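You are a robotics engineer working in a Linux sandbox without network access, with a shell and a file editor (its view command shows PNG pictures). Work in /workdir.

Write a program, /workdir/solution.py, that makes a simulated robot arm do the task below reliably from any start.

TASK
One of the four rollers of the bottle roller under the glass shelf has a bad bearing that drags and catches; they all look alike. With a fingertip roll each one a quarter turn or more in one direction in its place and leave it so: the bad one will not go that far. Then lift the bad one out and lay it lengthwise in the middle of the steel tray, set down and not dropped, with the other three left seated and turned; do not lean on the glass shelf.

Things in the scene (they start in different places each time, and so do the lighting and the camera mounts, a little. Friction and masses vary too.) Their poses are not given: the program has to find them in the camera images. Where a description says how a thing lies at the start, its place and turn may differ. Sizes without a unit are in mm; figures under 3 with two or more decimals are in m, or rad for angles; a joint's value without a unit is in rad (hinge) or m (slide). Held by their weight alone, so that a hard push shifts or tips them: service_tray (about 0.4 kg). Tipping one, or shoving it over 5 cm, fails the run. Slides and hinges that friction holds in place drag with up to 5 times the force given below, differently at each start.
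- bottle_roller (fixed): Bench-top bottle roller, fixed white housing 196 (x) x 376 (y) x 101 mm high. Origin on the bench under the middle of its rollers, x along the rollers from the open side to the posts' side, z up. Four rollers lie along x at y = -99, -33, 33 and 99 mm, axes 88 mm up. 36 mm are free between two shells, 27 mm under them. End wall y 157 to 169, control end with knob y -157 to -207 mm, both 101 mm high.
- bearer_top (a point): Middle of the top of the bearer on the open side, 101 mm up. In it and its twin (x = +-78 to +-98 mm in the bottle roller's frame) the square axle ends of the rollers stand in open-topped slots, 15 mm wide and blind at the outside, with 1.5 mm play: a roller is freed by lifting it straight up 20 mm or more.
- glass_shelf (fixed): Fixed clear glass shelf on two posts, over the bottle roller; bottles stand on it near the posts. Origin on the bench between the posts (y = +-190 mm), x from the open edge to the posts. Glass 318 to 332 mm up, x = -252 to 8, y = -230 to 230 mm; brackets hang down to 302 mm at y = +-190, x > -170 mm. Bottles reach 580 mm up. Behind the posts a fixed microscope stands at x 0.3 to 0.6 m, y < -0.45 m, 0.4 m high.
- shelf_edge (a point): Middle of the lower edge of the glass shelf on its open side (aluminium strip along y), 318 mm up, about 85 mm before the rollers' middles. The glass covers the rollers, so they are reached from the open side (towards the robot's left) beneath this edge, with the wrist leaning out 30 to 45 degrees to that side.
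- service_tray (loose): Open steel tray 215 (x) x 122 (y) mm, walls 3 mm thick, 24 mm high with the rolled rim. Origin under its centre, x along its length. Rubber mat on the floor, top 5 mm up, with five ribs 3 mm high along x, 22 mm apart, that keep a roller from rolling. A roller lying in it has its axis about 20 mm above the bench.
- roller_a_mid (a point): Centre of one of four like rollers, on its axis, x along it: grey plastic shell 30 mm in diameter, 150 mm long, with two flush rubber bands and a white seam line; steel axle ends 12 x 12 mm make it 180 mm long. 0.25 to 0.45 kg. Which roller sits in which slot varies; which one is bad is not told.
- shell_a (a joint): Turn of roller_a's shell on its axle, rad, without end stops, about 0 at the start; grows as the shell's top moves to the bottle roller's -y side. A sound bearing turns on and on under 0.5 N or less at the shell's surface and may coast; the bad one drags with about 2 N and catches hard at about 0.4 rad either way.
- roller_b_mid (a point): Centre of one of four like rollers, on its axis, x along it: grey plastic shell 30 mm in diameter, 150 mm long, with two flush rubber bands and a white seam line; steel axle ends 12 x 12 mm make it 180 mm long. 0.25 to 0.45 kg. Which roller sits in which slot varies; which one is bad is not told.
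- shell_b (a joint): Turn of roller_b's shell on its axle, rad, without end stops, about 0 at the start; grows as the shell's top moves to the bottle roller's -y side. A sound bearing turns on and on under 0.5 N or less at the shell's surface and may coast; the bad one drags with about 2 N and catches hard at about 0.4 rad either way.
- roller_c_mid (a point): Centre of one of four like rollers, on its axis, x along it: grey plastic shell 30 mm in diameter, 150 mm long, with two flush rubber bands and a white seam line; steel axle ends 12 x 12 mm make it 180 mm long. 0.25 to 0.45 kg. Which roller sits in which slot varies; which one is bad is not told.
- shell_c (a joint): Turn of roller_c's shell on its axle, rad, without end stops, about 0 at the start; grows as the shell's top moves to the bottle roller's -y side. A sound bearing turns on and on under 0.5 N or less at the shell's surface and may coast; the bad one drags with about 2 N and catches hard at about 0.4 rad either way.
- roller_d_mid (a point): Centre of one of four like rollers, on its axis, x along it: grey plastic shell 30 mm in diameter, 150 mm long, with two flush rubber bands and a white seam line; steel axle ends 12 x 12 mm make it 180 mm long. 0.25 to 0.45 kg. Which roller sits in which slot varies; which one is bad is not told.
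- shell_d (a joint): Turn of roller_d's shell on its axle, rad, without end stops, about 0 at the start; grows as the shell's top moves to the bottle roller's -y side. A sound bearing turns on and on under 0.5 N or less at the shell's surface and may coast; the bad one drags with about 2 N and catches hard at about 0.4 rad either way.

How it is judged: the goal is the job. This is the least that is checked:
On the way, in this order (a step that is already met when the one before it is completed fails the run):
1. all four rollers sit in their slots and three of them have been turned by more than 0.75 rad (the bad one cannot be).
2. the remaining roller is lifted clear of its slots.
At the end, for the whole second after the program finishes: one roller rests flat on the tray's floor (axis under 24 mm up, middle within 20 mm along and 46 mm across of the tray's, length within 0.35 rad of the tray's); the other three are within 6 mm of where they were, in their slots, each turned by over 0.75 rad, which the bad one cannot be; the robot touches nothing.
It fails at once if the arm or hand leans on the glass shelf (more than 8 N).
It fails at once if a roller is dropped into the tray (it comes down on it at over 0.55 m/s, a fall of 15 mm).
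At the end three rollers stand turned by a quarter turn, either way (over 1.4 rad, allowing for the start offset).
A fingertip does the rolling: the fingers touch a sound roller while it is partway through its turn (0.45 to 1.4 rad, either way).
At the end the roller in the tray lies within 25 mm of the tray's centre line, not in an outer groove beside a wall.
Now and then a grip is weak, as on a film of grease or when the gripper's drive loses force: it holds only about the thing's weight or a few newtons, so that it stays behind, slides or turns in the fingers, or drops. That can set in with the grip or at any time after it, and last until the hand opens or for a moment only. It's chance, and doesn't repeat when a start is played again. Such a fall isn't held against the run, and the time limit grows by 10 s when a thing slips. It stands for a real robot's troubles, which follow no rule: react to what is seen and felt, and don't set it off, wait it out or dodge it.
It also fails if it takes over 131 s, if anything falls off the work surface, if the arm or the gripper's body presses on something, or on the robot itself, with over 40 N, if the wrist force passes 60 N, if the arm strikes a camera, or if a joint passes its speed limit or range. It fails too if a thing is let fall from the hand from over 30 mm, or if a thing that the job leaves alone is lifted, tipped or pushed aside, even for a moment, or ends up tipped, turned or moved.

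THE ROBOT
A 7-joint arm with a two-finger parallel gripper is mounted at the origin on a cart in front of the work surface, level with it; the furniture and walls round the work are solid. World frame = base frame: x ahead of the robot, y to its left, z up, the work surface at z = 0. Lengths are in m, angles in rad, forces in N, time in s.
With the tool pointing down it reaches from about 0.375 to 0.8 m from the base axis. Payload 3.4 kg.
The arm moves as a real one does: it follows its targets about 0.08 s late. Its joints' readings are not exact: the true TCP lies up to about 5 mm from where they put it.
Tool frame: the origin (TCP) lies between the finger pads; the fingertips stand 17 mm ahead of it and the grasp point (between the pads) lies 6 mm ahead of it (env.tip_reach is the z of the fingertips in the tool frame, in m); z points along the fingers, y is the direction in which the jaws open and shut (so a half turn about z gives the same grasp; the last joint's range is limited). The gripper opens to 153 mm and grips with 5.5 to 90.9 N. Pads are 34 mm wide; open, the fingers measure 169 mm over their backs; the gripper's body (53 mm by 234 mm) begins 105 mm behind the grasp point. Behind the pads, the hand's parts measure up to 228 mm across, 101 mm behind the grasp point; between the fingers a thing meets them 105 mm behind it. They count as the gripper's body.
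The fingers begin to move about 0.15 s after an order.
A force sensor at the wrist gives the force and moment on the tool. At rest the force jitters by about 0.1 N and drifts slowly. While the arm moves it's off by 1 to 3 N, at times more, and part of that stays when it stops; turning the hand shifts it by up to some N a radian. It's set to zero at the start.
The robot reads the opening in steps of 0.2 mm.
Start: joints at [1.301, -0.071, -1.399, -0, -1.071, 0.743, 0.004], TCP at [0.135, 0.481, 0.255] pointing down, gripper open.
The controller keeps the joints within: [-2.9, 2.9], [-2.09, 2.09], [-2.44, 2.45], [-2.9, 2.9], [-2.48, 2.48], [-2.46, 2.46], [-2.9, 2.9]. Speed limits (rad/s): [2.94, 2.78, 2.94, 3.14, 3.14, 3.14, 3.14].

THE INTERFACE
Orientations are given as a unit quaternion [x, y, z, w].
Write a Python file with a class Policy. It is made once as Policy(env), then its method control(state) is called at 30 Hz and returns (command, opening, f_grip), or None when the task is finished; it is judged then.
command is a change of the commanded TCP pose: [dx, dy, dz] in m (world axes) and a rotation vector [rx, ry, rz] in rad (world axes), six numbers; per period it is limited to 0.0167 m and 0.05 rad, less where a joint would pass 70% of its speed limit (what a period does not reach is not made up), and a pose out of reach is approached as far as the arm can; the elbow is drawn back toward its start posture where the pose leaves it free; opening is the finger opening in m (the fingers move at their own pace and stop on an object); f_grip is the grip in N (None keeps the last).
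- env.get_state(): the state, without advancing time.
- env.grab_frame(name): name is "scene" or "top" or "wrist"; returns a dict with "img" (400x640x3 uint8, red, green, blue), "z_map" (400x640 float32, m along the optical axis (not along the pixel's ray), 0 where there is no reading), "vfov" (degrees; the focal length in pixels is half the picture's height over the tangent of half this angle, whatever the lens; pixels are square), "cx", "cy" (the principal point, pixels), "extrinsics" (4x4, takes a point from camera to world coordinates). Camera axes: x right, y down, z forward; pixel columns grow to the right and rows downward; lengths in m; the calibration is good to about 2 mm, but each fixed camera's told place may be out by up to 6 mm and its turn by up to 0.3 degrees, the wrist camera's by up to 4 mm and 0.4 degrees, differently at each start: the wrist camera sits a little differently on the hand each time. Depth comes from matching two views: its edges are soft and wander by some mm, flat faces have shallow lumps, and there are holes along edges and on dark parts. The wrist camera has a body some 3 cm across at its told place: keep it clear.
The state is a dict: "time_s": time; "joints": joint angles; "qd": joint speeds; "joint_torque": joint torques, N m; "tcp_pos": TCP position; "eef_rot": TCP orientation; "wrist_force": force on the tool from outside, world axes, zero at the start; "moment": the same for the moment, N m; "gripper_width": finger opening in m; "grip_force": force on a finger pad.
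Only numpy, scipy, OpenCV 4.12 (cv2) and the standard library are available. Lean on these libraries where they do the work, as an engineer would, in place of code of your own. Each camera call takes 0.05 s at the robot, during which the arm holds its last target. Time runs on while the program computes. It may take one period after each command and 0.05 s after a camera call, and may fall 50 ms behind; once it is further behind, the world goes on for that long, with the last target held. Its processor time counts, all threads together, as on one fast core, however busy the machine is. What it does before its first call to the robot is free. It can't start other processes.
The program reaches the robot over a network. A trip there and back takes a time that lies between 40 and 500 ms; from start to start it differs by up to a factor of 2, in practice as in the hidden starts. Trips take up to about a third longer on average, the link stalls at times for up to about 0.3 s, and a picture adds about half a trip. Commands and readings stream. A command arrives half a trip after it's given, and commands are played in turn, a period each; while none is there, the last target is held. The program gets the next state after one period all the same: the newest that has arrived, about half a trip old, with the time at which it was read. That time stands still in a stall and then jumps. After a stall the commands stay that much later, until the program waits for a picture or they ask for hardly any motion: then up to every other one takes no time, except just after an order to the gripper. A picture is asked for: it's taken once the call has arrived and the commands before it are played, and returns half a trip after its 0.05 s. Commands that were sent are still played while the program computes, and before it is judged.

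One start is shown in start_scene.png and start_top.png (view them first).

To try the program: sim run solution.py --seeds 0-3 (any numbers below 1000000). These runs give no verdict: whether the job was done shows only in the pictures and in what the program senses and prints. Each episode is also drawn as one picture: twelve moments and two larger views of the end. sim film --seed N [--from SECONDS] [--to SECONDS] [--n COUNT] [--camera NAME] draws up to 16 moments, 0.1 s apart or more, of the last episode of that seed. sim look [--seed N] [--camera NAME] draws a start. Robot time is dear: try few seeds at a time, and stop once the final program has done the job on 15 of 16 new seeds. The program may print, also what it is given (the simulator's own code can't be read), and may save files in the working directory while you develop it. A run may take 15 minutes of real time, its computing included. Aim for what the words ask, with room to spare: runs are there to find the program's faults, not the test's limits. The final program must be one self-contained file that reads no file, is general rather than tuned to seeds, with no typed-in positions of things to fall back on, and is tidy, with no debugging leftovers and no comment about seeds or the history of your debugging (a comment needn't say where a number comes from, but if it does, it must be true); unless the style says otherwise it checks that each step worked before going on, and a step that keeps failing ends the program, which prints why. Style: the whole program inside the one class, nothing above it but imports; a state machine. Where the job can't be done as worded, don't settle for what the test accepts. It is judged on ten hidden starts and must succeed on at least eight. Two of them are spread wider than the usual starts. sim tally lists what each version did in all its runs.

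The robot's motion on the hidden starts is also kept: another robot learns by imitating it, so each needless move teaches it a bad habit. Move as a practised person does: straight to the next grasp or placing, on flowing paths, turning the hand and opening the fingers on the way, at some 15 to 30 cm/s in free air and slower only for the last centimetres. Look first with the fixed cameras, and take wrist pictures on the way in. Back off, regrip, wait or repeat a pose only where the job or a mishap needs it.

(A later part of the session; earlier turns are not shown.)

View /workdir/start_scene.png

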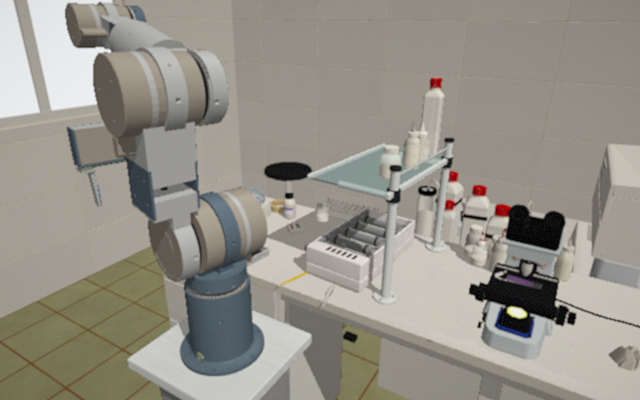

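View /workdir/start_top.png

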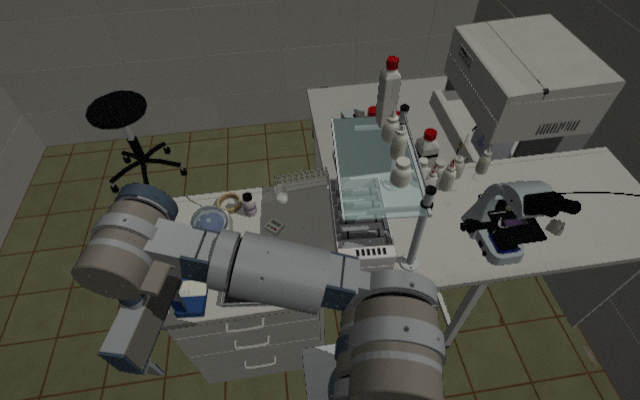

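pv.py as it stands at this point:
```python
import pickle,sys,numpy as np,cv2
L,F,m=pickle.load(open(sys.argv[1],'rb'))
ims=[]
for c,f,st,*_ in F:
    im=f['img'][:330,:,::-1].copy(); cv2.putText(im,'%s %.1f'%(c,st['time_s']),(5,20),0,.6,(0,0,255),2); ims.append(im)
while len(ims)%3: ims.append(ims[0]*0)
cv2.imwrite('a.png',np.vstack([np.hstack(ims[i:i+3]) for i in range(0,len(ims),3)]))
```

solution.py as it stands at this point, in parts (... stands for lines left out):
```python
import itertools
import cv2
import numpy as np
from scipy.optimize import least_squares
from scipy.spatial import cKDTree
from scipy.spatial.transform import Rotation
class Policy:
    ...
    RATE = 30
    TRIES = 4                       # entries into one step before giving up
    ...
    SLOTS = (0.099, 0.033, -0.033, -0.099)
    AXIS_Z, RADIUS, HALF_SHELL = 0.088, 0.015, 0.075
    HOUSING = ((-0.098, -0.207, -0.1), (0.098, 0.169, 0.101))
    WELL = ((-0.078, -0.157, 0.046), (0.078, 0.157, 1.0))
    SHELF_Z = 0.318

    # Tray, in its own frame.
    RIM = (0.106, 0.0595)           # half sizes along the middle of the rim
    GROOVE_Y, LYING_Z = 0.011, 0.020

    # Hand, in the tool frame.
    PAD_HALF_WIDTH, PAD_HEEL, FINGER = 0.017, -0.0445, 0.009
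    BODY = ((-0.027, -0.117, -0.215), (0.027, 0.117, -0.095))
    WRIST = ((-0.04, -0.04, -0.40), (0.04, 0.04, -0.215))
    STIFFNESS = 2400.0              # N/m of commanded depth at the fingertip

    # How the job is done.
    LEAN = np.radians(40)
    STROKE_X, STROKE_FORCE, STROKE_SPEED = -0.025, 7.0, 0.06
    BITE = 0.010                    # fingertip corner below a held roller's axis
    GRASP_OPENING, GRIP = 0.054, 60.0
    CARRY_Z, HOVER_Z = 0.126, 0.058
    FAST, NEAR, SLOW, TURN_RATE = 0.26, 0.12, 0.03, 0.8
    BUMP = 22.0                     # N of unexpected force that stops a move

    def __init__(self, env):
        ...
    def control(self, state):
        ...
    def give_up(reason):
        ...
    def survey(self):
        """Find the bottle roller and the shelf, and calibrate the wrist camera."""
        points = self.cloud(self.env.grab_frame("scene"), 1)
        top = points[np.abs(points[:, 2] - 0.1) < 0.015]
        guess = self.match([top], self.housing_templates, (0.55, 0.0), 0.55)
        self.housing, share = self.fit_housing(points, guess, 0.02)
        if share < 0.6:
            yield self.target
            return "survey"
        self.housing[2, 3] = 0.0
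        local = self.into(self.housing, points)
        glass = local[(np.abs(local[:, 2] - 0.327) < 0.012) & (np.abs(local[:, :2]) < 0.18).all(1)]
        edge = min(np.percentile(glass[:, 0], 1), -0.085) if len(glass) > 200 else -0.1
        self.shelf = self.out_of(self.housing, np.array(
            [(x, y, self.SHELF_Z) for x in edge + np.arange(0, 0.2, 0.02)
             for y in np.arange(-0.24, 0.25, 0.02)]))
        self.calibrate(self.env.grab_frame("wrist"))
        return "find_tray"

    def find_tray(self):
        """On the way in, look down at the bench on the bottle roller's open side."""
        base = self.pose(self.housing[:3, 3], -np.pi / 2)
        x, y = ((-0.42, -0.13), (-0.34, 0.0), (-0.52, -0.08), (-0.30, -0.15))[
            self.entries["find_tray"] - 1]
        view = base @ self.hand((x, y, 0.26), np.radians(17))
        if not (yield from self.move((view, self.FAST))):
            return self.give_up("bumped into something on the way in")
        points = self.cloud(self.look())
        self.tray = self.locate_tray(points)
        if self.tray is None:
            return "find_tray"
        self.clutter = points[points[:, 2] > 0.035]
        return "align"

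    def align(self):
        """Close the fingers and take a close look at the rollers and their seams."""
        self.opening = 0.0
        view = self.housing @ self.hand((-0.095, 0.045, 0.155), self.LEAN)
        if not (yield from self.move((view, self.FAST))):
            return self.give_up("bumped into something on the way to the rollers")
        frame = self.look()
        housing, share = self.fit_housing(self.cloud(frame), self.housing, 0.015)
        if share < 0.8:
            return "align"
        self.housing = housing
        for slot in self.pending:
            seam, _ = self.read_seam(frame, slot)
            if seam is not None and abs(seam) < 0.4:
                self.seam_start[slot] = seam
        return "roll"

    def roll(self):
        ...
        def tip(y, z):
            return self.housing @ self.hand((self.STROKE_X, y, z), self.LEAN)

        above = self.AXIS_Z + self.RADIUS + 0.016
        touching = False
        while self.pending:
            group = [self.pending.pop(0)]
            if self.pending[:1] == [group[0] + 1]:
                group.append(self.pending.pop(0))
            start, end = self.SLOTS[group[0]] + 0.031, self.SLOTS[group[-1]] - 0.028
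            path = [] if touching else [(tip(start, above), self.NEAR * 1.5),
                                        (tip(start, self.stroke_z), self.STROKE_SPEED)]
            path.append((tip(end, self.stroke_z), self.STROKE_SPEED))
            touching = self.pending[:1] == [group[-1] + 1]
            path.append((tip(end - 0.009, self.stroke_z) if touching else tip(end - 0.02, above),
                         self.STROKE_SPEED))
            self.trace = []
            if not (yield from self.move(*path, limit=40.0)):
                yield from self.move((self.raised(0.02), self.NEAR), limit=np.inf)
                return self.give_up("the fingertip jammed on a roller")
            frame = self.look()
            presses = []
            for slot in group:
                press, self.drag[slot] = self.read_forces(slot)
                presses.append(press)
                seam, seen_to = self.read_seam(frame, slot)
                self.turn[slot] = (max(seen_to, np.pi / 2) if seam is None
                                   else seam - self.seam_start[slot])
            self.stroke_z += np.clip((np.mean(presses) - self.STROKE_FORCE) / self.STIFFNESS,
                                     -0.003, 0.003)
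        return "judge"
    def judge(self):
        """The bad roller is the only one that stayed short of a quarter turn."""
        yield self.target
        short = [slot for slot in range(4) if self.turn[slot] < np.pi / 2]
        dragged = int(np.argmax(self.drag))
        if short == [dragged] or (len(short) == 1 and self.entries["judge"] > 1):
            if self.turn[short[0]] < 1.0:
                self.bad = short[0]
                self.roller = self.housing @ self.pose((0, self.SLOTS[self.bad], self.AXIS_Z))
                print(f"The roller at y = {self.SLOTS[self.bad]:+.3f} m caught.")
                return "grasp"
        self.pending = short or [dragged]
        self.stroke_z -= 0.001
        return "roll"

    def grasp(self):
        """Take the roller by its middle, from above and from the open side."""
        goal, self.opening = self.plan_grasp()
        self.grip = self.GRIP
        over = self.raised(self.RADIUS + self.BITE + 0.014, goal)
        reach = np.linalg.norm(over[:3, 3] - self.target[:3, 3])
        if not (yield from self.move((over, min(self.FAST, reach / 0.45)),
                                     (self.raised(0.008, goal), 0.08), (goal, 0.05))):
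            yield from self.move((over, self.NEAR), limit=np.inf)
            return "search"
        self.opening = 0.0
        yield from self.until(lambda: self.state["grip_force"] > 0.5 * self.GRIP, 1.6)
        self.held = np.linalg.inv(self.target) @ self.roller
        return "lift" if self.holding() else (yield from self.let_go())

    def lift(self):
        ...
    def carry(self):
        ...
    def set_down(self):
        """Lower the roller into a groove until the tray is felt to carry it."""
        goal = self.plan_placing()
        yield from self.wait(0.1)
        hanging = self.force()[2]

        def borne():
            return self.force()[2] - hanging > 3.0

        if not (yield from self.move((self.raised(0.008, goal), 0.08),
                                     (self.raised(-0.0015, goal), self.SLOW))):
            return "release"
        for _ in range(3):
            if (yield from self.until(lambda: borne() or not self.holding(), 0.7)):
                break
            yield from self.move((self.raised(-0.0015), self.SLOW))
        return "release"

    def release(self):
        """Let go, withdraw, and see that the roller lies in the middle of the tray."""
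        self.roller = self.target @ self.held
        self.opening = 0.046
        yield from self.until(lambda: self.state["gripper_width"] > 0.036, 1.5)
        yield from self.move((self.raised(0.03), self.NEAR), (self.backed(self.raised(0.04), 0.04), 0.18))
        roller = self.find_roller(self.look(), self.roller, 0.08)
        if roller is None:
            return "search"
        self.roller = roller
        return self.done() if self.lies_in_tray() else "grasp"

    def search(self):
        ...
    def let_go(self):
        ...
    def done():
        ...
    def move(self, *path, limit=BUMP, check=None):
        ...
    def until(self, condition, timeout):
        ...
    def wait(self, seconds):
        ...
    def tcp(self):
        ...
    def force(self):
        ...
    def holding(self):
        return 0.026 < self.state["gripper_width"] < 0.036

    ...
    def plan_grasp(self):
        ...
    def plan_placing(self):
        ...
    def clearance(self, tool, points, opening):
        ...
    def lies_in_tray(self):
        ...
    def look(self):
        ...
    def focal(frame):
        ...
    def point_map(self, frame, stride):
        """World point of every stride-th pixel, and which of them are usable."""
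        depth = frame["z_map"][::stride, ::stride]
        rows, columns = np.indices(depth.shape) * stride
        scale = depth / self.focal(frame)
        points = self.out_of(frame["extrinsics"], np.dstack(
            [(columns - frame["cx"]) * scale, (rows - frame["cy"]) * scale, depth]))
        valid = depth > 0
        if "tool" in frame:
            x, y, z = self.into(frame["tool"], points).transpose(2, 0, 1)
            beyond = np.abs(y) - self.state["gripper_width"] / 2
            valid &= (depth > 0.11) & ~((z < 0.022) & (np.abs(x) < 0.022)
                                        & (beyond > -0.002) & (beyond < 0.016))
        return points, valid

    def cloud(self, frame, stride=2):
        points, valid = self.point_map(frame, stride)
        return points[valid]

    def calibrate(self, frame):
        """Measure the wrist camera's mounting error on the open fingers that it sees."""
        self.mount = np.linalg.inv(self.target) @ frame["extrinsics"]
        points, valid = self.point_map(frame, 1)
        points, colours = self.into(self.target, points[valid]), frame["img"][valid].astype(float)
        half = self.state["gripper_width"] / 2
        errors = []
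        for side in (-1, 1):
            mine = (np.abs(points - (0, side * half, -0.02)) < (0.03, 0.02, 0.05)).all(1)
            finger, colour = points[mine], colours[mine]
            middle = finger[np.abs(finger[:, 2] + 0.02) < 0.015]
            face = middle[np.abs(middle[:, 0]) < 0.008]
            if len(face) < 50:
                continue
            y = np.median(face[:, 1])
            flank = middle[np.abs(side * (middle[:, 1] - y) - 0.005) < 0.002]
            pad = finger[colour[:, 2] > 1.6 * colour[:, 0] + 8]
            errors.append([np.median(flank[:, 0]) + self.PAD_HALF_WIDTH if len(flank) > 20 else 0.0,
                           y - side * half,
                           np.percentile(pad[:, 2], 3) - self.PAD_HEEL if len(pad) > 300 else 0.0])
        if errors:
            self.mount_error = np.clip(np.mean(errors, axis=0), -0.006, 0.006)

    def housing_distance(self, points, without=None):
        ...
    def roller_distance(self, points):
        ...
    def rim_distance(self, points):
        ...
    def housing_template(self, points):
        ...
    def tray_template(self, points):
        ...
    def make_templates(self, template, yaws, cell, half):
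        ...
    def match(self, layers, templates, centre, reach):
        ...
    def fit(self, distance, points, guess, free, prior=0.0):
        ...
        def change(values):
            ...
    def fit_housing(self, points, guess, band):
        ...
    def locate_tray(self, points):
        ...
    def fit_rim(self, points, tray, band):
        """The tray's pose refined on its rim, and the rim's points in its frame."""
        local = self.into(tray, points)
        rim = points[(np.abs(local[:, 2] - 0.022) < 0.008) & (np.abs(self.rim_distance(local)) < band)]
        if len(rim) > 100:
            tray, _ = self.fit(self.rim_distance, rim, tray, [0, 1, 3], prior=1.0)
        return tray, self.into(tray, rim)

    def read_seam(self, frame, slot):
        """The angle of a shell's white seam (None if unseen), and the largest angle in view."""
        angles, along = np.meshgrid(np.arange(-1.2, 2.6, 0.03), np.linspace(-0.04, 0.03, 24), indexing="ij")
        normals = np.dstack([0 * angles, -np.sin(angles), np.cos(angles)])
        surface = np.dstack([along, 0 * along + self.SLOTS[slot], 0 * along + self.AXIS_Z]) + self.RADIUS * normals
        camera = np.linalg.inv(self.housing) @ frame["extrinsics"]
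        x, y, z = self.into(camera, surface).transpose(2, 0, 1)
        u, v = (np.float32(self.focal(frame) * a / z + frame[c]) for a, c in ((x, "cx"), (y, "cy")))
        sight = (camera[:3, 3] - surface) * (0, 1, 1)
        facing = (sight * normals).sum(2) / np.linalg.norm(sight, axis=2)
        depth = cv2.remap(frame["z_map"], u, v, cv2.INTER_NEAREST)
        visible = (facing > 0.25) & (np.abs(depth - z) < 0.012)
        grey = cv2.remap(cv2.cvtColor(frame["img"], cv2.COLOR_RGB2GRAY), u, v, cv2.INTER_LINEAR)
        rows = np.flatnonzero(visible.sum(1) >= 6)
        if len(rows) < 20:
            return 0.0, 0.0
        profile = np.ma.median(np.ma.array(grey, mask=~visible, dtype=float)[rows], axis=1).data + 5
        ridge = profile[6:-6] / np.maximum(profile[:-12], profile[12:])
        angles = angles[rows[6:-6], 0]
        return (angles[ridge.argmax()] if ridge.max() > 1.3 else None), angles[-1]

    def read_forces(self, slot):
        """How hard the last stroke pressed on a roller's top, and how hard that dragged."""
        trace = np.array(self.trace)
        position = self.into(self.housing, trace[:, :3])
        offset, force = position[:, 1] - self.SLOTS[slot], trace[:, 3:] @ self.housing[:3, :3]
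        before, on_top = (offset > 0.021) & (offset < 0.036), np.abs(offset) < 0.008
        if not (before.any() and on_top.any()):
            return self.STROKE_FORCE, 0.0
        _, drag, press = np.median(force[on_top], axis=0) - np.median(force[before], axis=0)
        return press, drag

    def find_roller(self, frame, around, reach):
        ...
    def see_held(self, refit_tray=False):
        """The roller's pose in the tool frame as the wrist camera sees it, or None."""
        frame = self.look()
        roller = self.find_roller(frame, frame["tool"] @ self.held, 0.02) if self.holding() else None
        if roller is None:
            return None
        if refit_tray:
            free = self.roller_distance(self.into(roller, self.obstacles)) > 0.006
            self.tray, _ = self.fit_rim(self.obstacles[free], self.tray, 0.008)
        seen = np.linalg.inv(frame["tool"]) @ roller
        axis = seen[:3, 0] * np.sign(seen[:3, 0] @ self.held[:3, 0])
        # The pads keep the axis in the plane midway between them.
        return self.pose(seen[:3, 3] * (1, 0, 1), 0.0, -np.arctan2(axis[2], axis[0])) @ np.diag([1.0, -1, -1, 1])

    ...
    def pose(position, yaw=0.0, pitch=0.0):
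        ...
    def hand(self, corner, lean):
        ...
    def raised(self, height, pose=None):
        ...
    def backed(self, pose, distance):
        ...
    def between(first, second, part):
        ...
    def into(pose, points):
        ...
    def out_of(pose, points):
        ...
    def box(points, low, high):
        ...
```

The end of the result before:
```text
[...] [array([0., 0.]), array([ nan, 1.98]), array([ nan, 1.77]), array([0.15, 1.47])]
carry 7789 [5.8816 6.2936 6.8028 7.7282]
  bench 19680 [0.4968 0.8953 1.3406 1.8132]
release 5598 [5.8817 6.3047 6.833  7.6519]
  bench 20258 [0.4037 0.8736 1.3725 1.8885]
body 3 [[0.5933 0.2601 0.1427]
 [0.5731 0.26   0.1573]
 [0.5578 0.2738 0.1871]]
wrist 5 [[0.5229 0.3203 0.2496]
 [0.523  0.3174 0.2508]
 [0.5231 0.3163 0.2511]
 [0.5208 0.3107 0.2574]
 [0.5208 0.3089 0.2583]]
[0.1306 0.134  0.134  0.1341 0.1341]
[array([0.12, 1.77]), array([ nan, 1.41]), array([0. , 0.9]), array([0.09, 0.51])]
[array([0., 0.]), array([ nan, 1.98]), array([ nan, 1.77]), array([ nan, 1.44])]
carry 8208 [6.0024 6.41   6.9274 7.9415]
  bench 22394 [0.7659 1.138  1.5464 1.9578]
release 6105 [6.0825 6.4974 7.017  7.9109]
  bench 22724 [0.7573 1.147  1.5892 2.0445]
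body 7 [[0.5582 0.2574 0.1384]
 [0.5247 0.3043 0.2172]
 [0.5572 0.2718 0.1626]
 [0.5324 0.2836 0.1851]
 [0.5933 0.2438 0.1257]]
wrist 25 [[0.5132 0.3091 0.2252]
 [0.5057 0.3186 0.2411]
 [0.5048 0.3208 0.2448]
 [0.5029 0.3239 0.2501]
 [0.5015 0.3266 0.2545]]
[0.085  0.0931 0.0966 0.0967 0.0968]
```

```bash
cd /workdir; python3 - <<'E'
s=open('solution.py').read()
def R(a,b):
    global s
    assert s.count(a)==1,a
    s=s.replace(a,b)
R("GROOVE_Y, LYING_Z = 0.011, 0.020","GROOVE_Y, MAT_Z, LYING_Z = 0.011, 0.005, 0.020")
R("-0.025, 7.0, 0.06\n","-0.025, 8.0, 0.06\n    STROKE_OPENING = 0.004          # makes the fingertips a little broader\n")
R('''        self.opening = 0.0
        view''','''        self.opening = self.STROKE_OPENING
        view''')
R("self.SLOTS[group[0]] + 0.031, self.SLOTS[group[-1]] - 0.028","self.SLOTS[group[0]] + 0.033, self.SLOTS[group[-1]] - 0.028")
R("tip(end - 0.009, self.stroke_z) if touching else tip(end - 0.02, above)","tip(end - 0.007, self.stroke_z) if touching else tip(end - 0.025, above)")
R('''                seam, seen_to = self.read_seam(frame, slot)
                self.turn[slot] = (max(seen_to, np.pi / 2) if seam is None
                                   else seam - self.seam_start[slot])
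''','''                self.turn[slot] = self.read_seam(frame, slot) - self.seam_start[slot]
''')
R('''            seam, _ = self.read_seam(frame, slot)
            if seam is not None and abs(seam) < 0.4:''','''            seam = self.read_seam(frame, slot)
            if abs(seam) < 0.4:''')
R('''"""The angle of a shell's white seam (None if unseen), and the largest angle in view."""''',
'''"""The angle of a shell's white seam, or inf if it has rolled away out of sight.

        Where the view ends too early to tell, the largest angle in view is given.
        """''')
R("            return 0.0, 0.0\n        profile","            return 0.0\n        profile")
R('''        return (angles[ridge.argmax()] if ridge.max() > 1.3 else None), angles[-1]
''','''        if ridge.max() > 1.3:
            return angles[ridge.argmax()]
        return np.inf if angles[-1] > 1.3 else angles[-1]
''')
R("(offset > 0.021) & (offset < 0.036), np.abs(offset) < 0.008","(offset > 0.024) & (offset < 0.04), np.abs(offset) < 0.014")
R("np.median(force[on_top], axis=0) -","np.percentile(force[on_top], 80, axis=0) -")
R('''            x, y, z = self.into(frame["tool"], points).transpose(2, 0, 1)
''','''            farthest = cv2.dilate(frame["z_map"], np.ones((3, 3)))
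            nearest = cv2.erode(np.where(frame["z_map"] > 0, frame["z_map"], farthest), np.ones((3, 3)))
            valid &= (farthest - nearest)[::stride, ::stride] < 0.015
            x, y, z = self.into(frame["tool"], points).transpose(2, 0, 1)
''')
R('''            free = self.roller_distance(self.into(roller, self.obstacles)) > 0.006
            self.tray, _ = self.fit_rim(self.obstacles[free], self.tray, 0.008)
''','''            self.refit_tray(self.obstacles[self.roller_distance(self.into(roller, self.obstacles)) > 0.006])
''')
R('''    def read_seam(''','''    def refit_tray(self, points):
        """Refine the tray's pose in a close view: its place on the rim, its height on the mat."""
        self.tray, _ = self.fit_rim(points, self.tray, 0.008)
        local = self.into(self.tray, points)
        mat = local[(self.rim_distance(local) < -0.012) & (np.abs(local[:, 2] - self.MAT_Z) < 0.008), 2]
        if len(mat) > 200:
            self.tray = self.raised(np.percentile(mat, 30) - self.MAT_Z, self.tray)

    def read_seam(''')
R("(self.raised(-0.0015, goal), self.SLOW)","(self.raised(-0.0007, goal), self.SLOW)")
R("hanging > 3.0","hanging > 2.0")
R('''        yield from self.until(lambda: self.state["gripper_width"] > 0.036, 1.5)
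''','''        yield from self.wait(0.25)
''')
open('solution.py','w').write(s)
E
cat > obl.txt <<'E'
_Q=Policy
class Policy(_Q):
    def grasp(s):
        yield from s.move((s.housing@s.hand((-.16,-.15,.14),s.LEAN),.15),(s.housing@s.pose((-.13,-.17,.14),.6)@s.hand((0,0,0),s.LEAN),.15))
        f=s.look(); print('TRUE',[round(float(s.read_seam(f,k)),2) for k in range(4)])
        yield from s.move((s.housing@s.hand((-.16,-.15,.14),s.LEAN),.15),(s.housing@s.hand((-.025,-.15,.119),s.LEAN),.15))
        s.states['grasp']=super().grasp
        return (yield from super().grasp())
E
cat solution.py dbg.txt obl.txt > dev.py; sim run dev.py --seeds 2-3; python3 pv.py $(ls -t d/r_*|head -1)
```

View /workdir/a.png

```text
seed 2: ran (29.77 s, 0.05 s of it while the program computed)
  peaks (forces smoothed over 0.04 s; joint_speed as a share of its limit): {'wrist_N': 15.3, 'joint_speed': 0.28}
  printed:
    0.0 find_tray | 3.2 align | H [ 0.5773 -0.1331] -1.69 edge -0.087 tray [0.4657 0.2314 0.0021] -1.4 err [ 3.762  -1.8776  0.3167]
    5.8 roll | f0 7.8/6.7 f1 8.1/1.5 f2 8.6/2.3 f3 8.7/2.8 13.3 judge | 
     turn [0.42  inf  inf  inf] drag [6.7 1.5 2.3 2.8] start [-0.12  0.06  0.03 -0.03] z 0.0999
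    The roller at y = +0.099 m caught.
    13.3 grasp | TRUE [0.0, 0.0, 0.0, inf]
    20.6 lift | held [-8.7173  0.     11.0505] lean 43.0 w 0.0290 F [-1.2  1.6  0.2] tray [0.4657 0.2314]
    21.9 carry | held [-8.4744  0.     10.6696] lean 42.8 w 0.0290 F [ 0.   1.  -3.2] tray [0.4657 0.2314]
    25.3 set_down | held [-8.5089  0.     10.7045] lean 42.8 w 0.0290 F [-0.3  2.4 -4.1] tray [0.4658 0.2328]
    26.6 release | F [ 0.1  2.  -1.3] cmd in tray [ 0.  11.  19.3] clear 0.117
    in tray [-0.0231 11.0062 19.819 ] [ 1.     -0.0006 -0.001 ]
    Done: the bad roller lies in the tray and the other three are turned.
    d/r_16756606.pkl
seed 3: ran (29.99 s, 0.08 s of it while the program computed)
  peaks (forces smoothed over 0.04 s; joint_speed as a share of its limit): {'wrist_N': 15.69, 'joint_speed': 0.32}
  printed:
    0.0 find_tray | 3.3 align | H [ 0.5443 -0.1325] -1.55 edge -0.085 tray [0.4335 0.3093 0.0014] -1.61 err [ 0.8523 -1.3507 -1.5728]
    5.9 roll | f0 8.0/1.6 f1 7.4/2.8 f2 7.3/8.7 f3 7.7/2.1 13.5 judge | 
     turn [ inf  inf 0.36  inf] drag [1.6 2.8 8.7 2.1] start [ 0.03  0.06 -0.06  0.06] z 0.0993
    The roller at y = -0.033 m caught.
    13.6 grasp | TRUE [0.0, 0.0, 0.0, inf]
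    20.5 lift | held [-8.7173  0.     11.0505] lean 43.0 w 0.0290 F [ 1.1 -0.8 -0.2] tray [0.4335 0.3093]
    21.9 carry | held [-9.3756  0.     11.3518] lean 42.7 w 0.0290 F [-0.7  0.3 -5.1] tray [0.4335 0.3093]
    25.4 set_down | held [-9.3631  0.     11.4248] lean 42.7 w 0.0290 F [-0.1  0.1 -4.4] tray [0.4348 0.311 ]
    26.8 release | F [ 0.   1.  -1.1] cmd in tray [ 0.  11.  19.3] clear 0.425
    in tray [ 0.227  10.4454 19.908 ] [ 1.     -0.0013  0.0005]
    Done: the bad roller lies in the tray and the other three are turned.
    d/r_16756123.pkl
seed 2 drawn, picture: /workdir/pics/film_13_2.png
seed 3 drawn, picture: /workdir/pics/film_13_3.png
2 run
```

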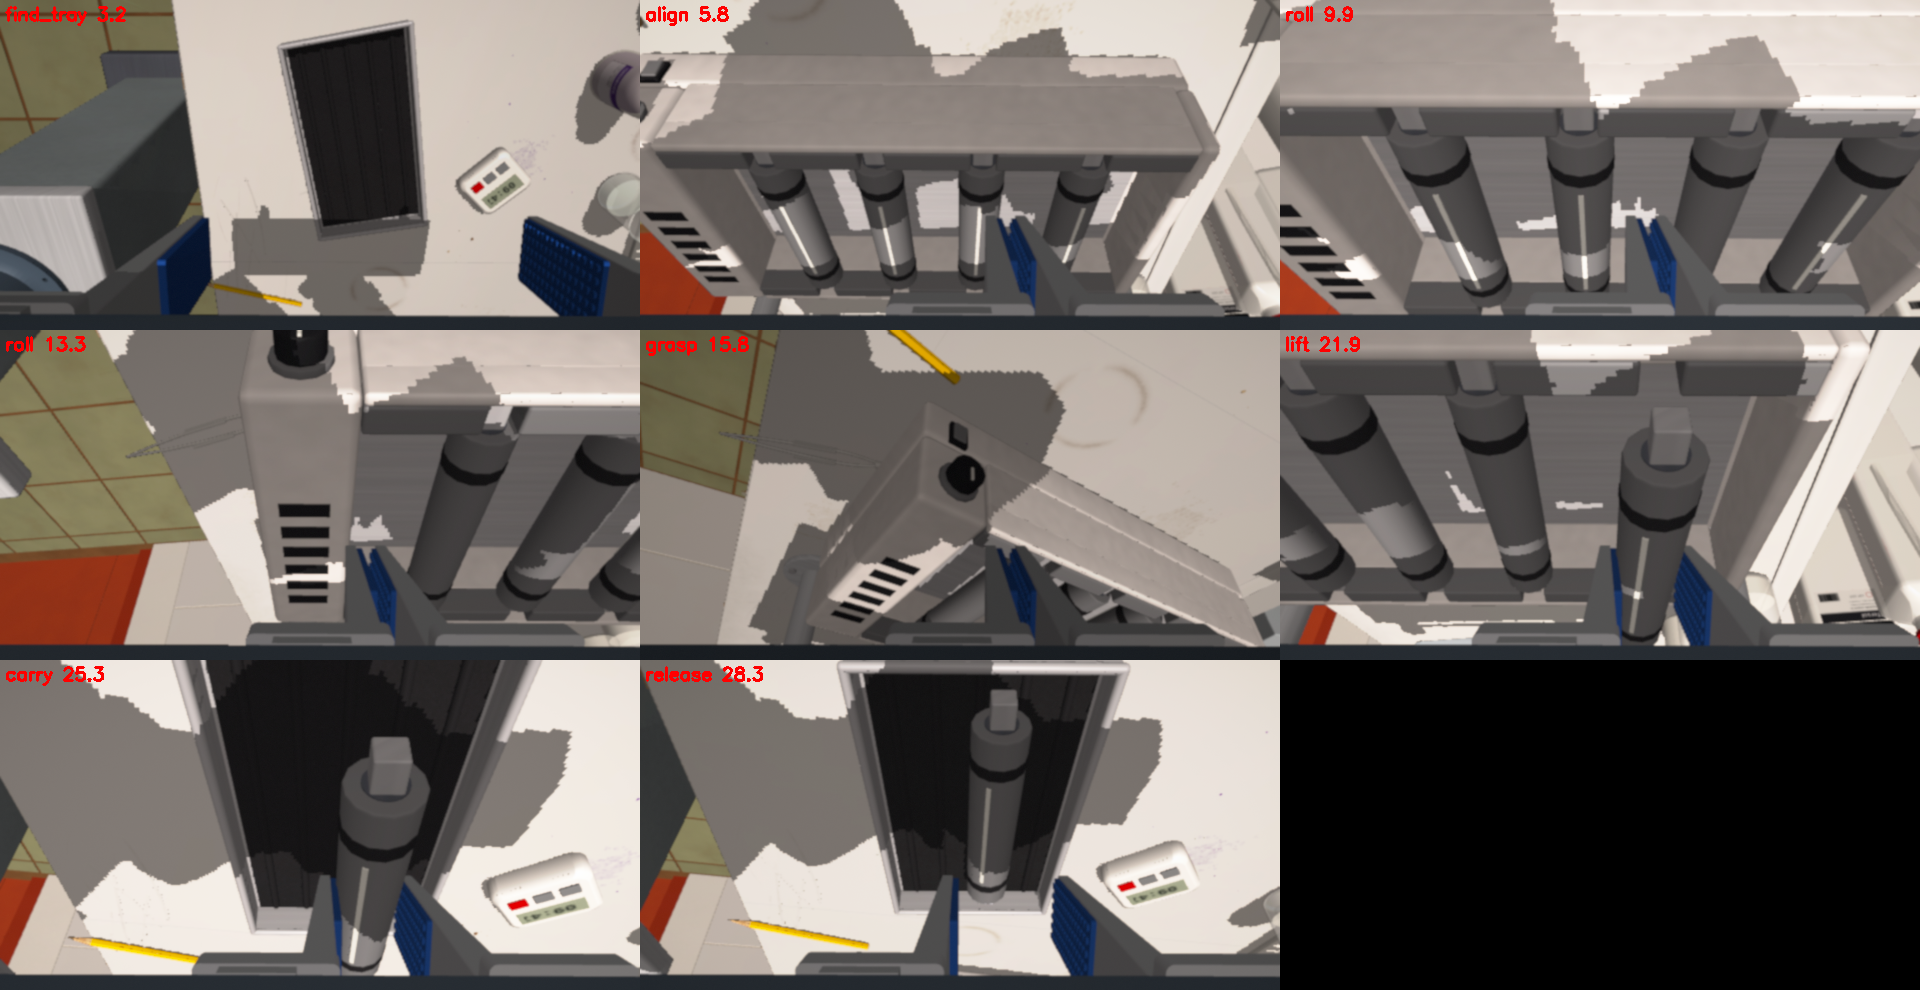

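```bash
cd /workdir; python3 - <<'E'
s=open('solution.py').read()
def R(a,b):
    global s
    assert s.count(a)==1,a
    s=s.replace(a,b)
R('''        self.calibrate(self.env''','''        points = self.cloud(self.env.grab_frame("top"), 1, step=0.04)
        self.clutter = points[(points[:, 2] > 0.035) & (points[:, 2] < 0.2)]
        self.calibrate(self.env''')
R("        self.clutter = points[points[:, 2] > 0.035]\n","")
R("((-0.42, -0.13), (-0.34, 0.0), (-0.52, -0.08), (-0.30, -0.15))","((-0.44, -0.12), (-0.36, 0.0), (-0.54, -0.10), (-0.32, -0.15))")
R('''            farthest = cv2.dilate(frame["z_map"], np.ones((3, 3)))
            nearest = cv2.erode(np.where(frame["z_map"] > 0, frame["z_map"], farthest), np.ones((3, 3)))
            valid &= (farthest - nearest)[::stride, ::stride] < 0.015
''','')
R('''        valid = depth > 0
''','''        farthest = cv2.dilate(frame["z_map"], np.ones((3, 3)))
        nearest = cv2.erode(np.where(frame["z_map"] > 0, frame["z_map"], farthest), np.ones((3, 3)))
        valid = (depth > 0) & ((farthest - nearest)[::stride, ::stride] < step)
''')
R('''stride):
        """World point of every stride-th pixel, and which of them are usable."""''','''stride, step=0.015):
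        """World point of every stride-th pixel, and which are off the hand and off depth steps."""''')
R('''stride=2):
        points, valid = self.point_map(frame, stride)''','''stride=2, step=0.015):
        points, valid = self.point_map(frame, stride, step)''')
R('grab_frame("scene"), 1)','grab_frame("scene"), 1, step=np.inf)')
R('self.point_map(frame, 1)','self.point_map(frame, 1, step=np.inf)')
open('solution.py','w').write(s)
E
cat solution.py dbg.txt > dev.py; sim run dev.py --seeds 4-11 | grep -v drawn
```

```text
seed 4: ran (25.55 s, 0.08 s of it while the program computed)
  peaks (forces smoothed over 0.04 s; joint_speed as a share of its limit): {'wrist_N': 11.99, 'joint_speed': 0.25}
  printed:
    0.0 find_tray | 3.6 align | H [ 0.5881 -0.12  ] -1.67 edge -0.086 tray [0.3934 0.2743 0.0027] -1.51 err [-0.3955 -1.3336  2.4413]
    6.4 roll | f0 5.9/1.2 f1 4.8/9.5 f2 6.4/2.0 f3 7.4/2.1 13.8 judge | 
     turn [ inf 0.18  inf  inf] drag [1.2 9.5 2.  2.1] start [0.   0.06 0.12 0.  ] z 0.0981
    The roller at y = +0.033 m caught.
    13.9 grasp | 16.3 lift | held [-8.7173 -0.     11.0505] lean 43.0 w 0.0290 F [0.5 1.6 1.6] tray [0.3934 0.2743]
    17.6 carry | held [-9.2129  0.     11.5951] lean 42.8 w 0.0290 F [ 1.1  1.8 -2.2] tray [0.3934 0.2743]
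    21.1 set_down | held [-9.1697  0.     11.6337] lean 42.8 w 0.0290 F [ 0.6  0.7 -2.1] tray [0.3933 0.2765]
    22.4 release | F [1.4 2.5 0.2] cmd in tray [-0.  11.  19.3] clear 0.047
    in tray [ 0.1152 10.2655 19.9159] [ 1.     -0.0015  0.0009]
    Done: the bad roller lies in the tray and the other three are turned.
    d/r_16901424.pkl
seed 5: ran (24.87 s, 0.16 s of it while the program computed)
  peaks (forces smoothed over 0.04 s; joint_speed as a share of its limit): {'wrist_N': 12.72, 'joint_speed': 0.26}
  printed:
    0.0 find_tray | 3.7 align | H [ 0.5684 -0.1082] -1.59 edge -0.089 tray [0.4386 0.2585 0.0025] -1.71 err [-2.0997 -2.2481  1.1399]
    6.3 roll | f0 7.4/1.8 f1 7.9/3.1 f2 8.3/10.1 f3 7.6/2.3 13.8 judge | 
     turn [ inf  inf 0.33  inf] drag [ 1.8  3.1 10.1  2.3] start [0.09 0.   0.   0.06] z 0.0995
    The roller at y = -0.033 m caught.
    13.8 grasp | 16.0 lift | held [-8.7173 -0.     11.0505] lean 43.0 w 0.0290 F [-0.7  2.9 -2.2] tray [0.4386 0.2585]
    17.3 carry | held [-8.7911  0.     11.5786] lean 42.9 w 0.0290 F [-1.3  3.2 -6.5] tray [0.4386 0.2585]
    20.3 set_down | held [-8.7806  0.     11.6648] lean 43.0 w 0.0290 F [ 0.8  4.6 -6.8] tray [0.4392 0.2597]
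    21.6 release | F [ 0.4  4.2 -3.9] cmd in tray [ 0.  11.  19.3] clear 0.041
    in tray [-0.0814 10.8433 19.8739] [ 1.      0.0024 -0.0019]
    Done: the bad roller lies in the tray and the other three are turned.
    d/r_16895053.pkl
seed 6: ran (26.9 s, 0.13 s of it while the program computed)
  peaks (forces smoothed over 0.04 s; joint_speed as a share of its limit): {'wrist_N': 11.79, 'joint_speed': 0.28}
  printed:
    0.0 find_tray | 4.0 align | H [ 0.5781 -0.1345] -1.58 edge -0.092 tray [0.4121 0.2834 0.0023] -1.34 err [ 1.0636 -2.2974 -3.0858]
    6.6 roll | f0 5.5/6.4 f1 6.3/1.8 f2 7.5/2.7 f3 7.3/2.2 14.2 judge | 
     turn [0.48  inf  inf  inf] drag [6.4 1.8 2.7 2.2] start [-0.06 -0.06  0.03  0.15] z 0.0986
    The roller at y = +0.099 m caught.
    14.2 grasp | 17.1 lift | held [-8.7173 -0.     11.0505] lean 43.0 w 0.0290 F [-1.4 -2.1 -2.2] tray [0.4121 0.2834]
    18.4 carry | held [-9.0887  0.     11.367 ] lean 42.7 w 0.0290 F [-0.5 -2.  -5.7] tray [0.4121 0.2834]
    22.3 set_down | held [-9.0183  0.     11.4608] lean 42.7 w 0.0290 F [-2.2 -1.5 -5.5] tray [0.4124 0.2852]
    23.6 release | F [-1.8 -0.8 -2.6] cmd in tray [-0.  11.  19.3] clear 0.041
    in tray [-0.126  10.391  19.9421] [1.     0.0001 0.0012]
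    Done: the bad roller lies in the tray and the other three are turned.
    d/r_16912103.pkl
seed 7: ran (33.52 s, 0.08 s of it while the program computed)
  peaks (forces smoothed over 0.04 s; joint_speed as a share of its limit): {'wrist_N': 23.17, 'joint_speed': 0.21}
  printed:
    0.0 find_tray | 5.0 align | H [ 0.591  -0.0936] -1.57 edge -0.086 tray [0.4352 0.2727 0.0026] -1.57 err [ 1.1995 -0.0899 -1.2118]
    7.9 roll | f0 6.2/1.4 f1 0.4/1.9 f2 6.1/1.4 f3 11.5/3.3 16.3 judge | 
     turn [ inf 0.24  inf  inf] drag [1.4 1.9 1.4 3.3] start [0.   0.03 0.12 0.03] z 0.0980
    16.3 roll | f1 12.6/16.8 20.8 judge | 
     turn [ inf 0.27  inf  inf] drag [ 1.4 16.8  1.4  3.3] start [0.   0.03 0.12 0.03] z 0.0989
    The roller at y = +0.033 m caught.
    20.8 grasp | 23.0 lift | held [-8.7173 -0.     11.0505] lean 43.0 w 0.0290 F [-1.   1.4 -1.5] tray [0.4352 0.2727]
    24.7 carry | held [-9.4575  0.     10.6737] lean 42.6 w 0.0290 F [-1.   1.8 -5.9] tray [0.4352 0.2727]
    28.3 set_down | held [-9.4555  0.     10.6848] lean 42.5 w 0.0290 F [-0.5  1.5 -5.1] tray [0.4349 0.2748]
    29.9 release | F [-0.7  3.1 -2.5] cmd in tray [-0.  11.  19.3] clear 0.024
    in tray [ 0.1634 10.626  20.077 ] [1.     0.0018 0.0029]
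    Done: the bad roller lies in the tray and the other three are turned.
    d/r_16937065.pkl
seed 8: ran (26.14 s, 0.07 s of it while the program computed)
  peaks (forces smoothed over 0.04 s; joint_speed as a share of its limit): {'wrist_N': 16.49, 'joint_speed': 0.28}
  printed:
    0.0 find_tray | 4.2 align | H [ 0.5459 -0.0957] -1.48 edge -0.091 tray [0.4413 0.2723 0.0025] -1.45 err [ 1.8917  0.0527 -1.2015]
    6.8 roll | f0 7.6/2.5 f1 8.6/3.6 f2 10.7/12.3 f3 7.2/2.7 14.5 judge | 
     turn [ inf  inf 0.21  inf] drag [ 2.5  3.6 12.3  2.7] start [-0.06  0.    0.06  0.  ] z 0.1001
    The roller at y = -0.033 m caught.
    14.5 grasp | 16.8 lift | held [-8.7173  0.     11.0505] lean 43.0 w 0.0290 F [3.7 2.4 4.1] tray [0.4413 0.2723]
    18.2 carry | held [-9.0311  0.     11.4473] lean 42.8 w 0.0290 F [1.1 1.9 0.2] tray [0.4413 0.2723]
    21.4 set_down | held [-9.0468  0.     11.5145] lean 42.8 w 0.0290 F [ 2.   2.2 -0.3] tray [0.4411 0.2741]
    22.9 release | F [1.9 2.8 2.4] cmd in tray [ 0.  11.  19.3] clear 0.009
    in tray [ 0.1039 11.315  19.9799] [1.     0.0034 0.0009]
    Done: the bad roller lies in the tray and the other three are turned.
    d/r_16990014.pkl
seed 9: ran (27.47 s, 0.13 s of it while the program computed)
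  peaks (forces smoothed over 0.04 s; joint_speed as a share of its limit): {'wrist_N': 12.5, 'joint_speed': 0.26}
  printed:
    0.0 find_tray | 4.3 align | H [ 0.5471 -0.1023] -1.48 edge -0.090 tray [0.4041 0.3107 0.0018] -1.5 err [ 0.5458 -2.9951 -1.5562]
    7.1 roll | f0 8.7/1.8 f1 8.2/1.9 f2 7.5/9.6 f3 7.7/3.1 15.1 judge | 
     turn [inf inf 0.3 inf] drag [1.8 1.9 9.6 3.1] start [0.03 0.   0.09 0.09] z 0.0997
    The roller at y = -0.033 m caught.
    15.1 grasp | 17.4 lift | held [-8.7173 -0.     11.0505] lean 43.0 w 0.0290 F [-0.6  1.4 -0.2] tray [0.4041 0.3107]
    18.9 carry | held [-8.4688  0.     11.5042] lean 43.2 w 0.0290 F [-1.   1.3 -5.5] tray [0.4041 0.3107]
    22.6 set_down | held [-8.4149  0.     11.4892] lean 43.0 w 0.0290 F [ 0.1  1.3 -3.7] tray [0.404  0.3114]
    24.0 release | F [ 0.4  2.  -1.7] cmd in tray [-0.  11.  19.3] clear 0.040
    in tray [-0.1973 10.937  19.5926] [ 1.      0.0029 -0.0033]
    Done: the bad roller lies in the tray and the other three are turned.
    d/r_16997090.pkl
seed 10: ran (28.15 s, 0.17 s of it while the program computed)
  peaks (forces smoothed over 0.04 s; joint_speed as a share of its limit): {'wrist_N': 15.26, 'joint_speed': 0.21}
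  printed:
    0.0 find_tray | 4.8 align | H [ 0.5811 -0.1429] -1.58 edge -0.089 tray [0.4774 0.2145 0.0018] -1.41 err [2.88   1.3087 1.8364]
    7.8 roll | f0 6.4/1.1 f1 6.9/1.5 f2 8.0/2.4 f3 8.1/11.6 16.0 judge | 
     turn [ inf  inf  inf 0.36] drag [ 1.1  1.5  2.4 11.6] start [-0.03  0.03  0.09  0.03] z 0.0991
    The roller at y = -0.099 m caught.
    16.0 grasp | 18.2 lift | held [-8.7173  0.     11.0505] lean 43.0 w 0.0293 F [-2.4 -1.5  1.2] tray [0.4774 0.2145]
    19.8 carry | held [-9.4141  0.     11.6326] lean 43.0 w 0.0290 F [-0.1 -1.1 -4.1] tray [0.4774 0.2145]
    23.1 set_down | held [-9.3208  0.     11.6914] lean 43.0 w 0.0290 F [ 0.8 -2.4 -2.1] tray [0.4783 0.2153]
    24.7 release | F [ 0.4 -1.2 -0.3] cmd in tray [ -0.  -11.   19.3] clear 0.056
    in tray [  0.099  -11.0845  19.8966] [ 1.     -0.0002  0.0018]
    Done: the bad roller lies in the tray and the other three are turned.
    d/r_17004223.pkl
seed 11: ran (26.18 s, 0.17 s of it while the program computed)
  peaks (forces smoothed over 0.04 s; joint_speed as a share of its limit): {'wrist_N': 17.54, 'joint_speed': 0.21}
  printed:
    0.0 find_tray | 4.3 align | H [ 0.5841 -0.1184] -1.7 edge -0.085 tray [0.4037 0.2024 0.0023] -1.72 err [ 3.9113 -2.4346  1.1741]
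    7.1 roll | f0 7.5/1.4 f1 6.9/1.8 f2 7.5/2.4 f3 11.6/12.4 14.8 judge | 
     turn [ inf  inf  inf 0.21] drag [ 1.4  1.8  2.4 12.4] start [-0.12  0.09 -0.03  0.12] z 0.1000
    The roller at y = -0.099 m caught.
    14.9 grasp | 17.0 lift | held [-8.7173  0.     11.0505] lean 43.0 w 0.0290 F [1.9 3.1 0.7] tray [0.4037 0.2024]
    18.5 carry | held [-9.4997  0.     10.7022] lean 42.8 w 0.0290 F [ 0.8  3.3 -1.2] tray [0.4037 0.2024]
    21.4 set_down | held [-9.4162  0.     10.7735] lean 42.7 w 0.0290 F [ 0.2  3.6 -3.7] tray [0.4026 0.2034]
    22.8 release | F [ 1.2  4.7 -0.3] cmd in tray [-0.  11.  19.3] clear 0.085
    in tray [ 0.0827 11.3587 20.0087] [1.     0.0003 0.0004]
    Done: the bad roller lies in the tray and the other three are turned.
    d/r_17024529.pkl
8 run
```

```bash
cd /workdir; python3 - <<'E'
s=open('solution.py').read()
def R(a,b):
    global s
    assert s.count(a)==1,a
    s=s.replace(a,b)
R('''                presses.append(press)
''','''                if press is not None and self.drag[slot] < self.CATCH_FORCE:
                    presses.append(press)
''')
R('''            self.stroke_z += np.clip((np.mean(presses) - self.STROKE_FORCE) / self.STIFFNESS,
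                                     -0.003, 0.003)
''','''            if presses:
                excess = (np.mean(presses) - self.STROKE_FORCE) / self.STIFFNESS
                self.stroke_z += np.clip(excess, -0.003, 0.003)
''')
R('''        dragged = int(np.argmax(self.drag))
        if short == [dragged] or (len(short) == 1 and self.entries["judge"] > 1):
            if self.turn[short[0]] < 1.0:
                self.bad = short[0]
                self.roller = self.housing @ self.pose((0, self.SLOTS[self.bad], self.AXIS_Z))
                print(f"The roller at y = {self.SLOTS[self.bad]:+.3f} m caught.")
                return "grasp"
        self.pending = short or [dragged]
''','''        hardest = int(np.argmax(self.drag))
        doubt = short != [hardest] and self.drag[hardest] > self.CATCH_FORCE and self.entries["judge"] == 1
        if len(short) == 1 and self.turn[short[0]] < 1.0 and not doubt:
            self.bad = short[0]
            self.roller = self.housing @ self.pose((0, self.SLOTS[self.bad], self.AXIS_Z))
            print(f"The roller at y = {self.SLOTS[self.bad]:+.3f} m caught.")
            return "grasp"
        self.pending = short or [hardest]
''')
R('''        if not (before.any() and on_top.any()):
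            return self.STROKE_FORCE, 0.0
''','''        if not (before.any() and on_top.any()) or offset.min() > -0.004:
            return None, 0.0            # those readings were still on their way
''')
R("    STROKE_OPENING =","    CATCH_FORCE = 6.0               # N against the stroke that no sound bearing needs\n    STROKE_OPENING =")
open('solution.py','w').write(s)
d=open('dbg.txt').read().replace("'f%d %.1f/%.1f'%(slot,*r)","'f%d %.1f/%.1f'%(slot,r[0] or -1,r[1])").replace("if k in('lift'","if k=='grasp' and s.entries[k]>1: print('roller',s.into(s.housing,s.roller[:3,3]),s.roller[:3,0]@s.housing[:3,:3])\n        if k in('lift'")
open('dbg.txt','w').write(d)
E
cat > inj.txt <<'E'
_Q=Policy
class Policy(_Q):
    n=None
    def control(s,st):
        r=super().control(st)
        if r is None: return r
        if s.n is None and s.cur in('lift','carry','set_down'):
            x,y,z=s.into(s.housing,(s.target@s.held)[:3,3])
            if eval(COND): s.n=0; print('INJECT',round(x,3),round(y,3),round(z,3))
        if s.n is not None:
            s.n+=1
            if s.n<9: return r[0],0.036,r[2]
        return r
E
i=0; for c in "z>0.089" "x<-0.025" "x<-0.085" "x<-0.17"; do i=$((i+1)); (cat solution.py dbg.txt inj.txt; echo "COND='$c'") > inj$i.py;  sim run inj$i.py --seeds $((11+i)) | cut -c1-220; done
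```

```text
seed 12: ran (32.88 s, 0.09 s of it while the program computed)
  peaks (forces smoothed over 0.04 s; joint_speed as a share of its limit): {'wrist_N': 14.0, 'joint_speed': 0.26}
  printed:
    0.0 find_tray | 3.8 align | H [ 0.5545 -0.0981] -1.56 edge -0.088 tray [0.4992 0.1883 0.0025] -1.45 err [-0.458  -0.8952 -3.171 ]
    6.5 roll | f0 8.2/9.8 f1 7.1/1.5 f2 7.0/2.0 f3 8.2/2.8 14.0 judge | 
     turn [0.24  inf  inf  inf] drag [9.8 1.5 2.  2.8] start [ 0.03  0.09 -0.06  0.12] z 0.0991
    The roller at y = +0.099 m caught.
    14.1 grasp | 16.8 lift | held [-8.7173  0.     11.0505] lean 43.0 w 0.0290 F [ 1.5 -1.2  1.5] tray [0.4992 0.1883]
    INJECT 0.0 0.099 0.09
    The roller slipped from the grip.
    18.8 search | in tray [303.7372 113.052   89.2919] [ 0.9916 -0.1296  0.0024]
    in tray [303.5966 114.1867  89.361 ] [ 0.992  -0.1261  0.002 ]
    22.1 grasp | roller [0.0004 0.0979 0.0881] [1.     0.0015 0.002 ]
    24.0 lift | held [-8.7173  0.     11.0505] lean 43.0 w 0.0290 F [ 2.3 -0.9  0.7] tray [0.4992 0.1883]
    25.4 carry | held [-9.3694  0.     10.48  ] lean 43.0 w 0.0290 F [ 2.2  0.3 -2.4] tray [0.4992 0.1883]
    28.3 set_down | held [-9.2752  0.     10.54  ] lean 42.9 w 0.0290 F [-0.9 -0.4 -3.2] tray [0.501  0.1889]
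    29.6 release | F [-0.   0.4  0.3] cmd in tray [-0.  11.  19.3] clear 0.061
    in tray [-0.0408 10.3792 19.9869] [ 1.     -0.0015  0.0023]
    Done: the bad roller lies in the tray and the other three are turned.
    d/r_17183336.pkl
seed 12 drawn, picture: /workdir/pics/film_22_12.png
1 run
seed 13: ran (35.6 s, 0.09 s of it while the program computed)
  peaks (forces smoothed over 0.04 s; joint_speed as a share of its limit): {'wrist_N': 15.05, 'joint_speed': 0.46}
  printed:
    0.0 find_tray | 3.9 align | H [ 0.5905 -0.1212] -1.51 edge -0.085 tray [0.431  0.1838 0.0007] -1.62 err [ 1.0704 -3.4528 -1.408 ]
    6.5 roll | f0 7.7/10.4 f1 10.6/2.4 f2 8.4/3.3 f3 6.8/2.8 14.3 judge | 
     turn [0.27  inf  inf  inf] drag [10.4  2.4  3.3  2.8] start [ 0.03 -0.09 -0.06  0.09] z 0.1006
    The roller at y = +0.099 m caught.
    14.3 grasp | 17.0 lift | held [-9.04    0.     10.6251] lean 40.0 w 0.0290 F [-0.9  2.7 -0.5] tray [0.431  0.1838]
    18.4 carry | held [-8.5831  0.     10.0099] lean 40.0 w 0.0290 F [-0.6  1.3 -4. ] tray [0.431  0.1838]
    INJECT -0.03 0.099 0.127
    The roller slipped from the grip.
    20.1 search | in tray [295.0346 285.0507  61.2805] [ 0.7503  0.6611 -0.0017]
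    in tray [284.6514 276.7656  62.8496] [ 0.747   0.6648 -0.0007]
    24.1 grasp | roller [0.0008 0.1009 0.0609] [ 0.8233  0.5676 -0.0007]
    25.9 lift | held [-8.4173  0.     11.4921] lean 46.0 w 0.0290 F [-0.8  0.1 -0.4] tray [0.431  0.1838]
    27.8 carry | held [-8.6529  0.     10.9583] lean 45.8 w 0.0290 F [-1.7 -0.  -4.3] tray [0.431  0.1838]
    31.0 set_down | held [-8.6337  0.     11.0493] lean 45.8 w 0.0290 F [ 0.5  2.4 -5.8] tray [0.4306 0.1842]
    32.4 release | F [1.4 4.8 0.9] cmd in tray [-0.  11.  19.3] clear 0.056
    in tray [-0.0159 10.9033 19.6542] [ 1.     -0.0005 -0.0068]
    Done: the bad roller lies in the tray and the other three are turned.
    d/r_17273698.pkl
seed 13 drawn, picture: /workdir/pics/film_23_13.png
1 run
seed 14: ran (38.68 s, 0.28 s of it while the program computed)
  peaks (forces smoothed over 0.04 s; joint_speed as a share of its limit): {'wrist_N': 16.31, 'joint_speed': 0.3}
  printed:
    0.0 find_tray | 4.6 align | H [ 0.5593 -0.1283] -1.41 edge -0.085 tray [0.4387 0.2484 0.0009] -1.64 err [ 2.5128 -1.9872 -0.9879]
    7.5 roll | f0 8.1/2.1 f1 7.8/1.1 f2 9.0/12.2 f3 8.2/2.8 15.7 judge | 
     turn [inf inf 0.3 inf] drag [ 2.1  1.1 12.2  2.8] start [ 0.06 -0.09 -0.03  0.  ] z 0.0997
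    The roller at y = -0.033 m caught.
    15.7 grasp | 18.1 lift | held [-8.7173  0.     11.0505] lean 43.0 w 0.0293 F [-1.1 -0.4  1.6] tray [0.4387 0.2484]
    19.7 carry | held [-9.0474  0.     11.3219] lean 42.9 w 0.0290 F [ 2.4 -0.4 -5.3] tray [0.4387 0.2484]
    INJECT -0.091 -0.033 0.126
    The roller slipped from the grip.
    23.0 search | in tray [190.7263  66.0452  16.4367] [0.9967 0.0813 0.0028]
    in tray [191.6785  66.4652  16.6335] [ 0.9966  0.0825 -0.0005]
    26.2 grasp | roller [-0.1981 -0.0404  0.0146] [ 0.9898 -0.1424 -0.0005]
    28.4 lift | held [-9.04    0.     10.6251] lean 40.0 w 0.0290 F [-0.2 -0.8  1.4] tray [0.4387 0.2484]
    30.9 carry | held [-3.3251  0.     15.2627] lean 40.0 w 0.0290 F [-0.5 -0.9 -3.2] tray [0.4387 0.2484]
    33.4 set_down | held [-3.3172  0.     15.3609] lean 40.1 w 0.0290 F [-0.6 -1.6 -2.6] tray [0.44   0.2507]
    35.0 release | F [0.4 1.9 2.5] cmd in tray [-0.  11.  19.3] clear 0.054
    in tray [-0.2267 10.4784 19.736 ] [ 1.     -0.0017 -0.0011]
    Done: the bad roller lies in the tray and the other three are turned.
    d/r_17364290.pkl
seed 14 drawn, picture: /workdir/pics/film_24_14.png
1 run
seed 15: ran (33.72 s, 0.09 s of it while the program computed)
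  peaks (forces smoothed over 0.04 s; joint_speed as a share of its limit): {'wrist_N': 11.28, 'joint_speed': 0.4}
  printed:
    0.0 find_tray | 3.5 align | H [ 0.5645 -0.103 ] -1.59 edge -0.086 tray [0.4404 0.2412 0.0022] -1.46 err [ 0.7393  2.4406 -2.7135]
    6.1 roll | f0 6.2/1.0 f1 6.3/6.7 f2 6.9/2.4 f3 7.8/2.3 13.8 judge | 
     turn [ inf 0.39  inf  inf] drag [1.  6.7 2.4 2.3] start [0.   0.03 0.03 0.  ] z 0.0986
    The roller at y = +0.033 m caught.
    13.8 grasp | 16.2 lift | held [-9.04    0.     10.6251] lean 40.0 w 0.0293 F [-0.2 -0.6 -0.8] tray [0.4404 0.2412]
    17.5 carry | held [-9.871   0.     10.8551] lean 39.5 w 0.0290 F [-0.7 -0.6 -4.3] tray [0.4404 0.2412]
    INJECT -0.176 -0.02 0.125
    The roller slipped from the grip.
    20.8 search | in tray [112.9662 172.2578  15.376 ] [ 0.9619 -0.2734  0.0065]
    in tray [121.5038 169.8881  16.5528] [ 0.9598 -0.2806  0.0073]
    23.7 grasp | roller [-0.2394  0.0534  0.0149] [ 0.9888 -0.1494  0.0073]
    25.6 lift | held [-9.04    0.     10.6251] lean 40.0 w 0.0293 F [-0.6 -0.8 -1.2] tray [0.4404 0.2412]
    27.0 carry | held [11.2006  0.     27.8376] lean 40.4 w 0.0290 F [-0.  -0.7 -5. ] tray [0.4404 0.2412]
    29.1 set_down | held [11.3403  0.     27.8758] lean 40.4 w 0.0290 F [-1.1  0.9 -5.1] tray [0.4165 0.2464]
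    30.6 release | F [ 0.2 -1.6 -2.9] cmd in tray [-0.  11.  19.3] clear 0.054
    in tray [ 0.347  10.8243 20.1692] [0.9999 0.0109 0.0068]
    Done: the bad roller lies in the tray and the other three are turned.
    d/r_17471584.pkl
seed 15 drawn, picture: /workdir/pics/film_25_15.png
1 run
```

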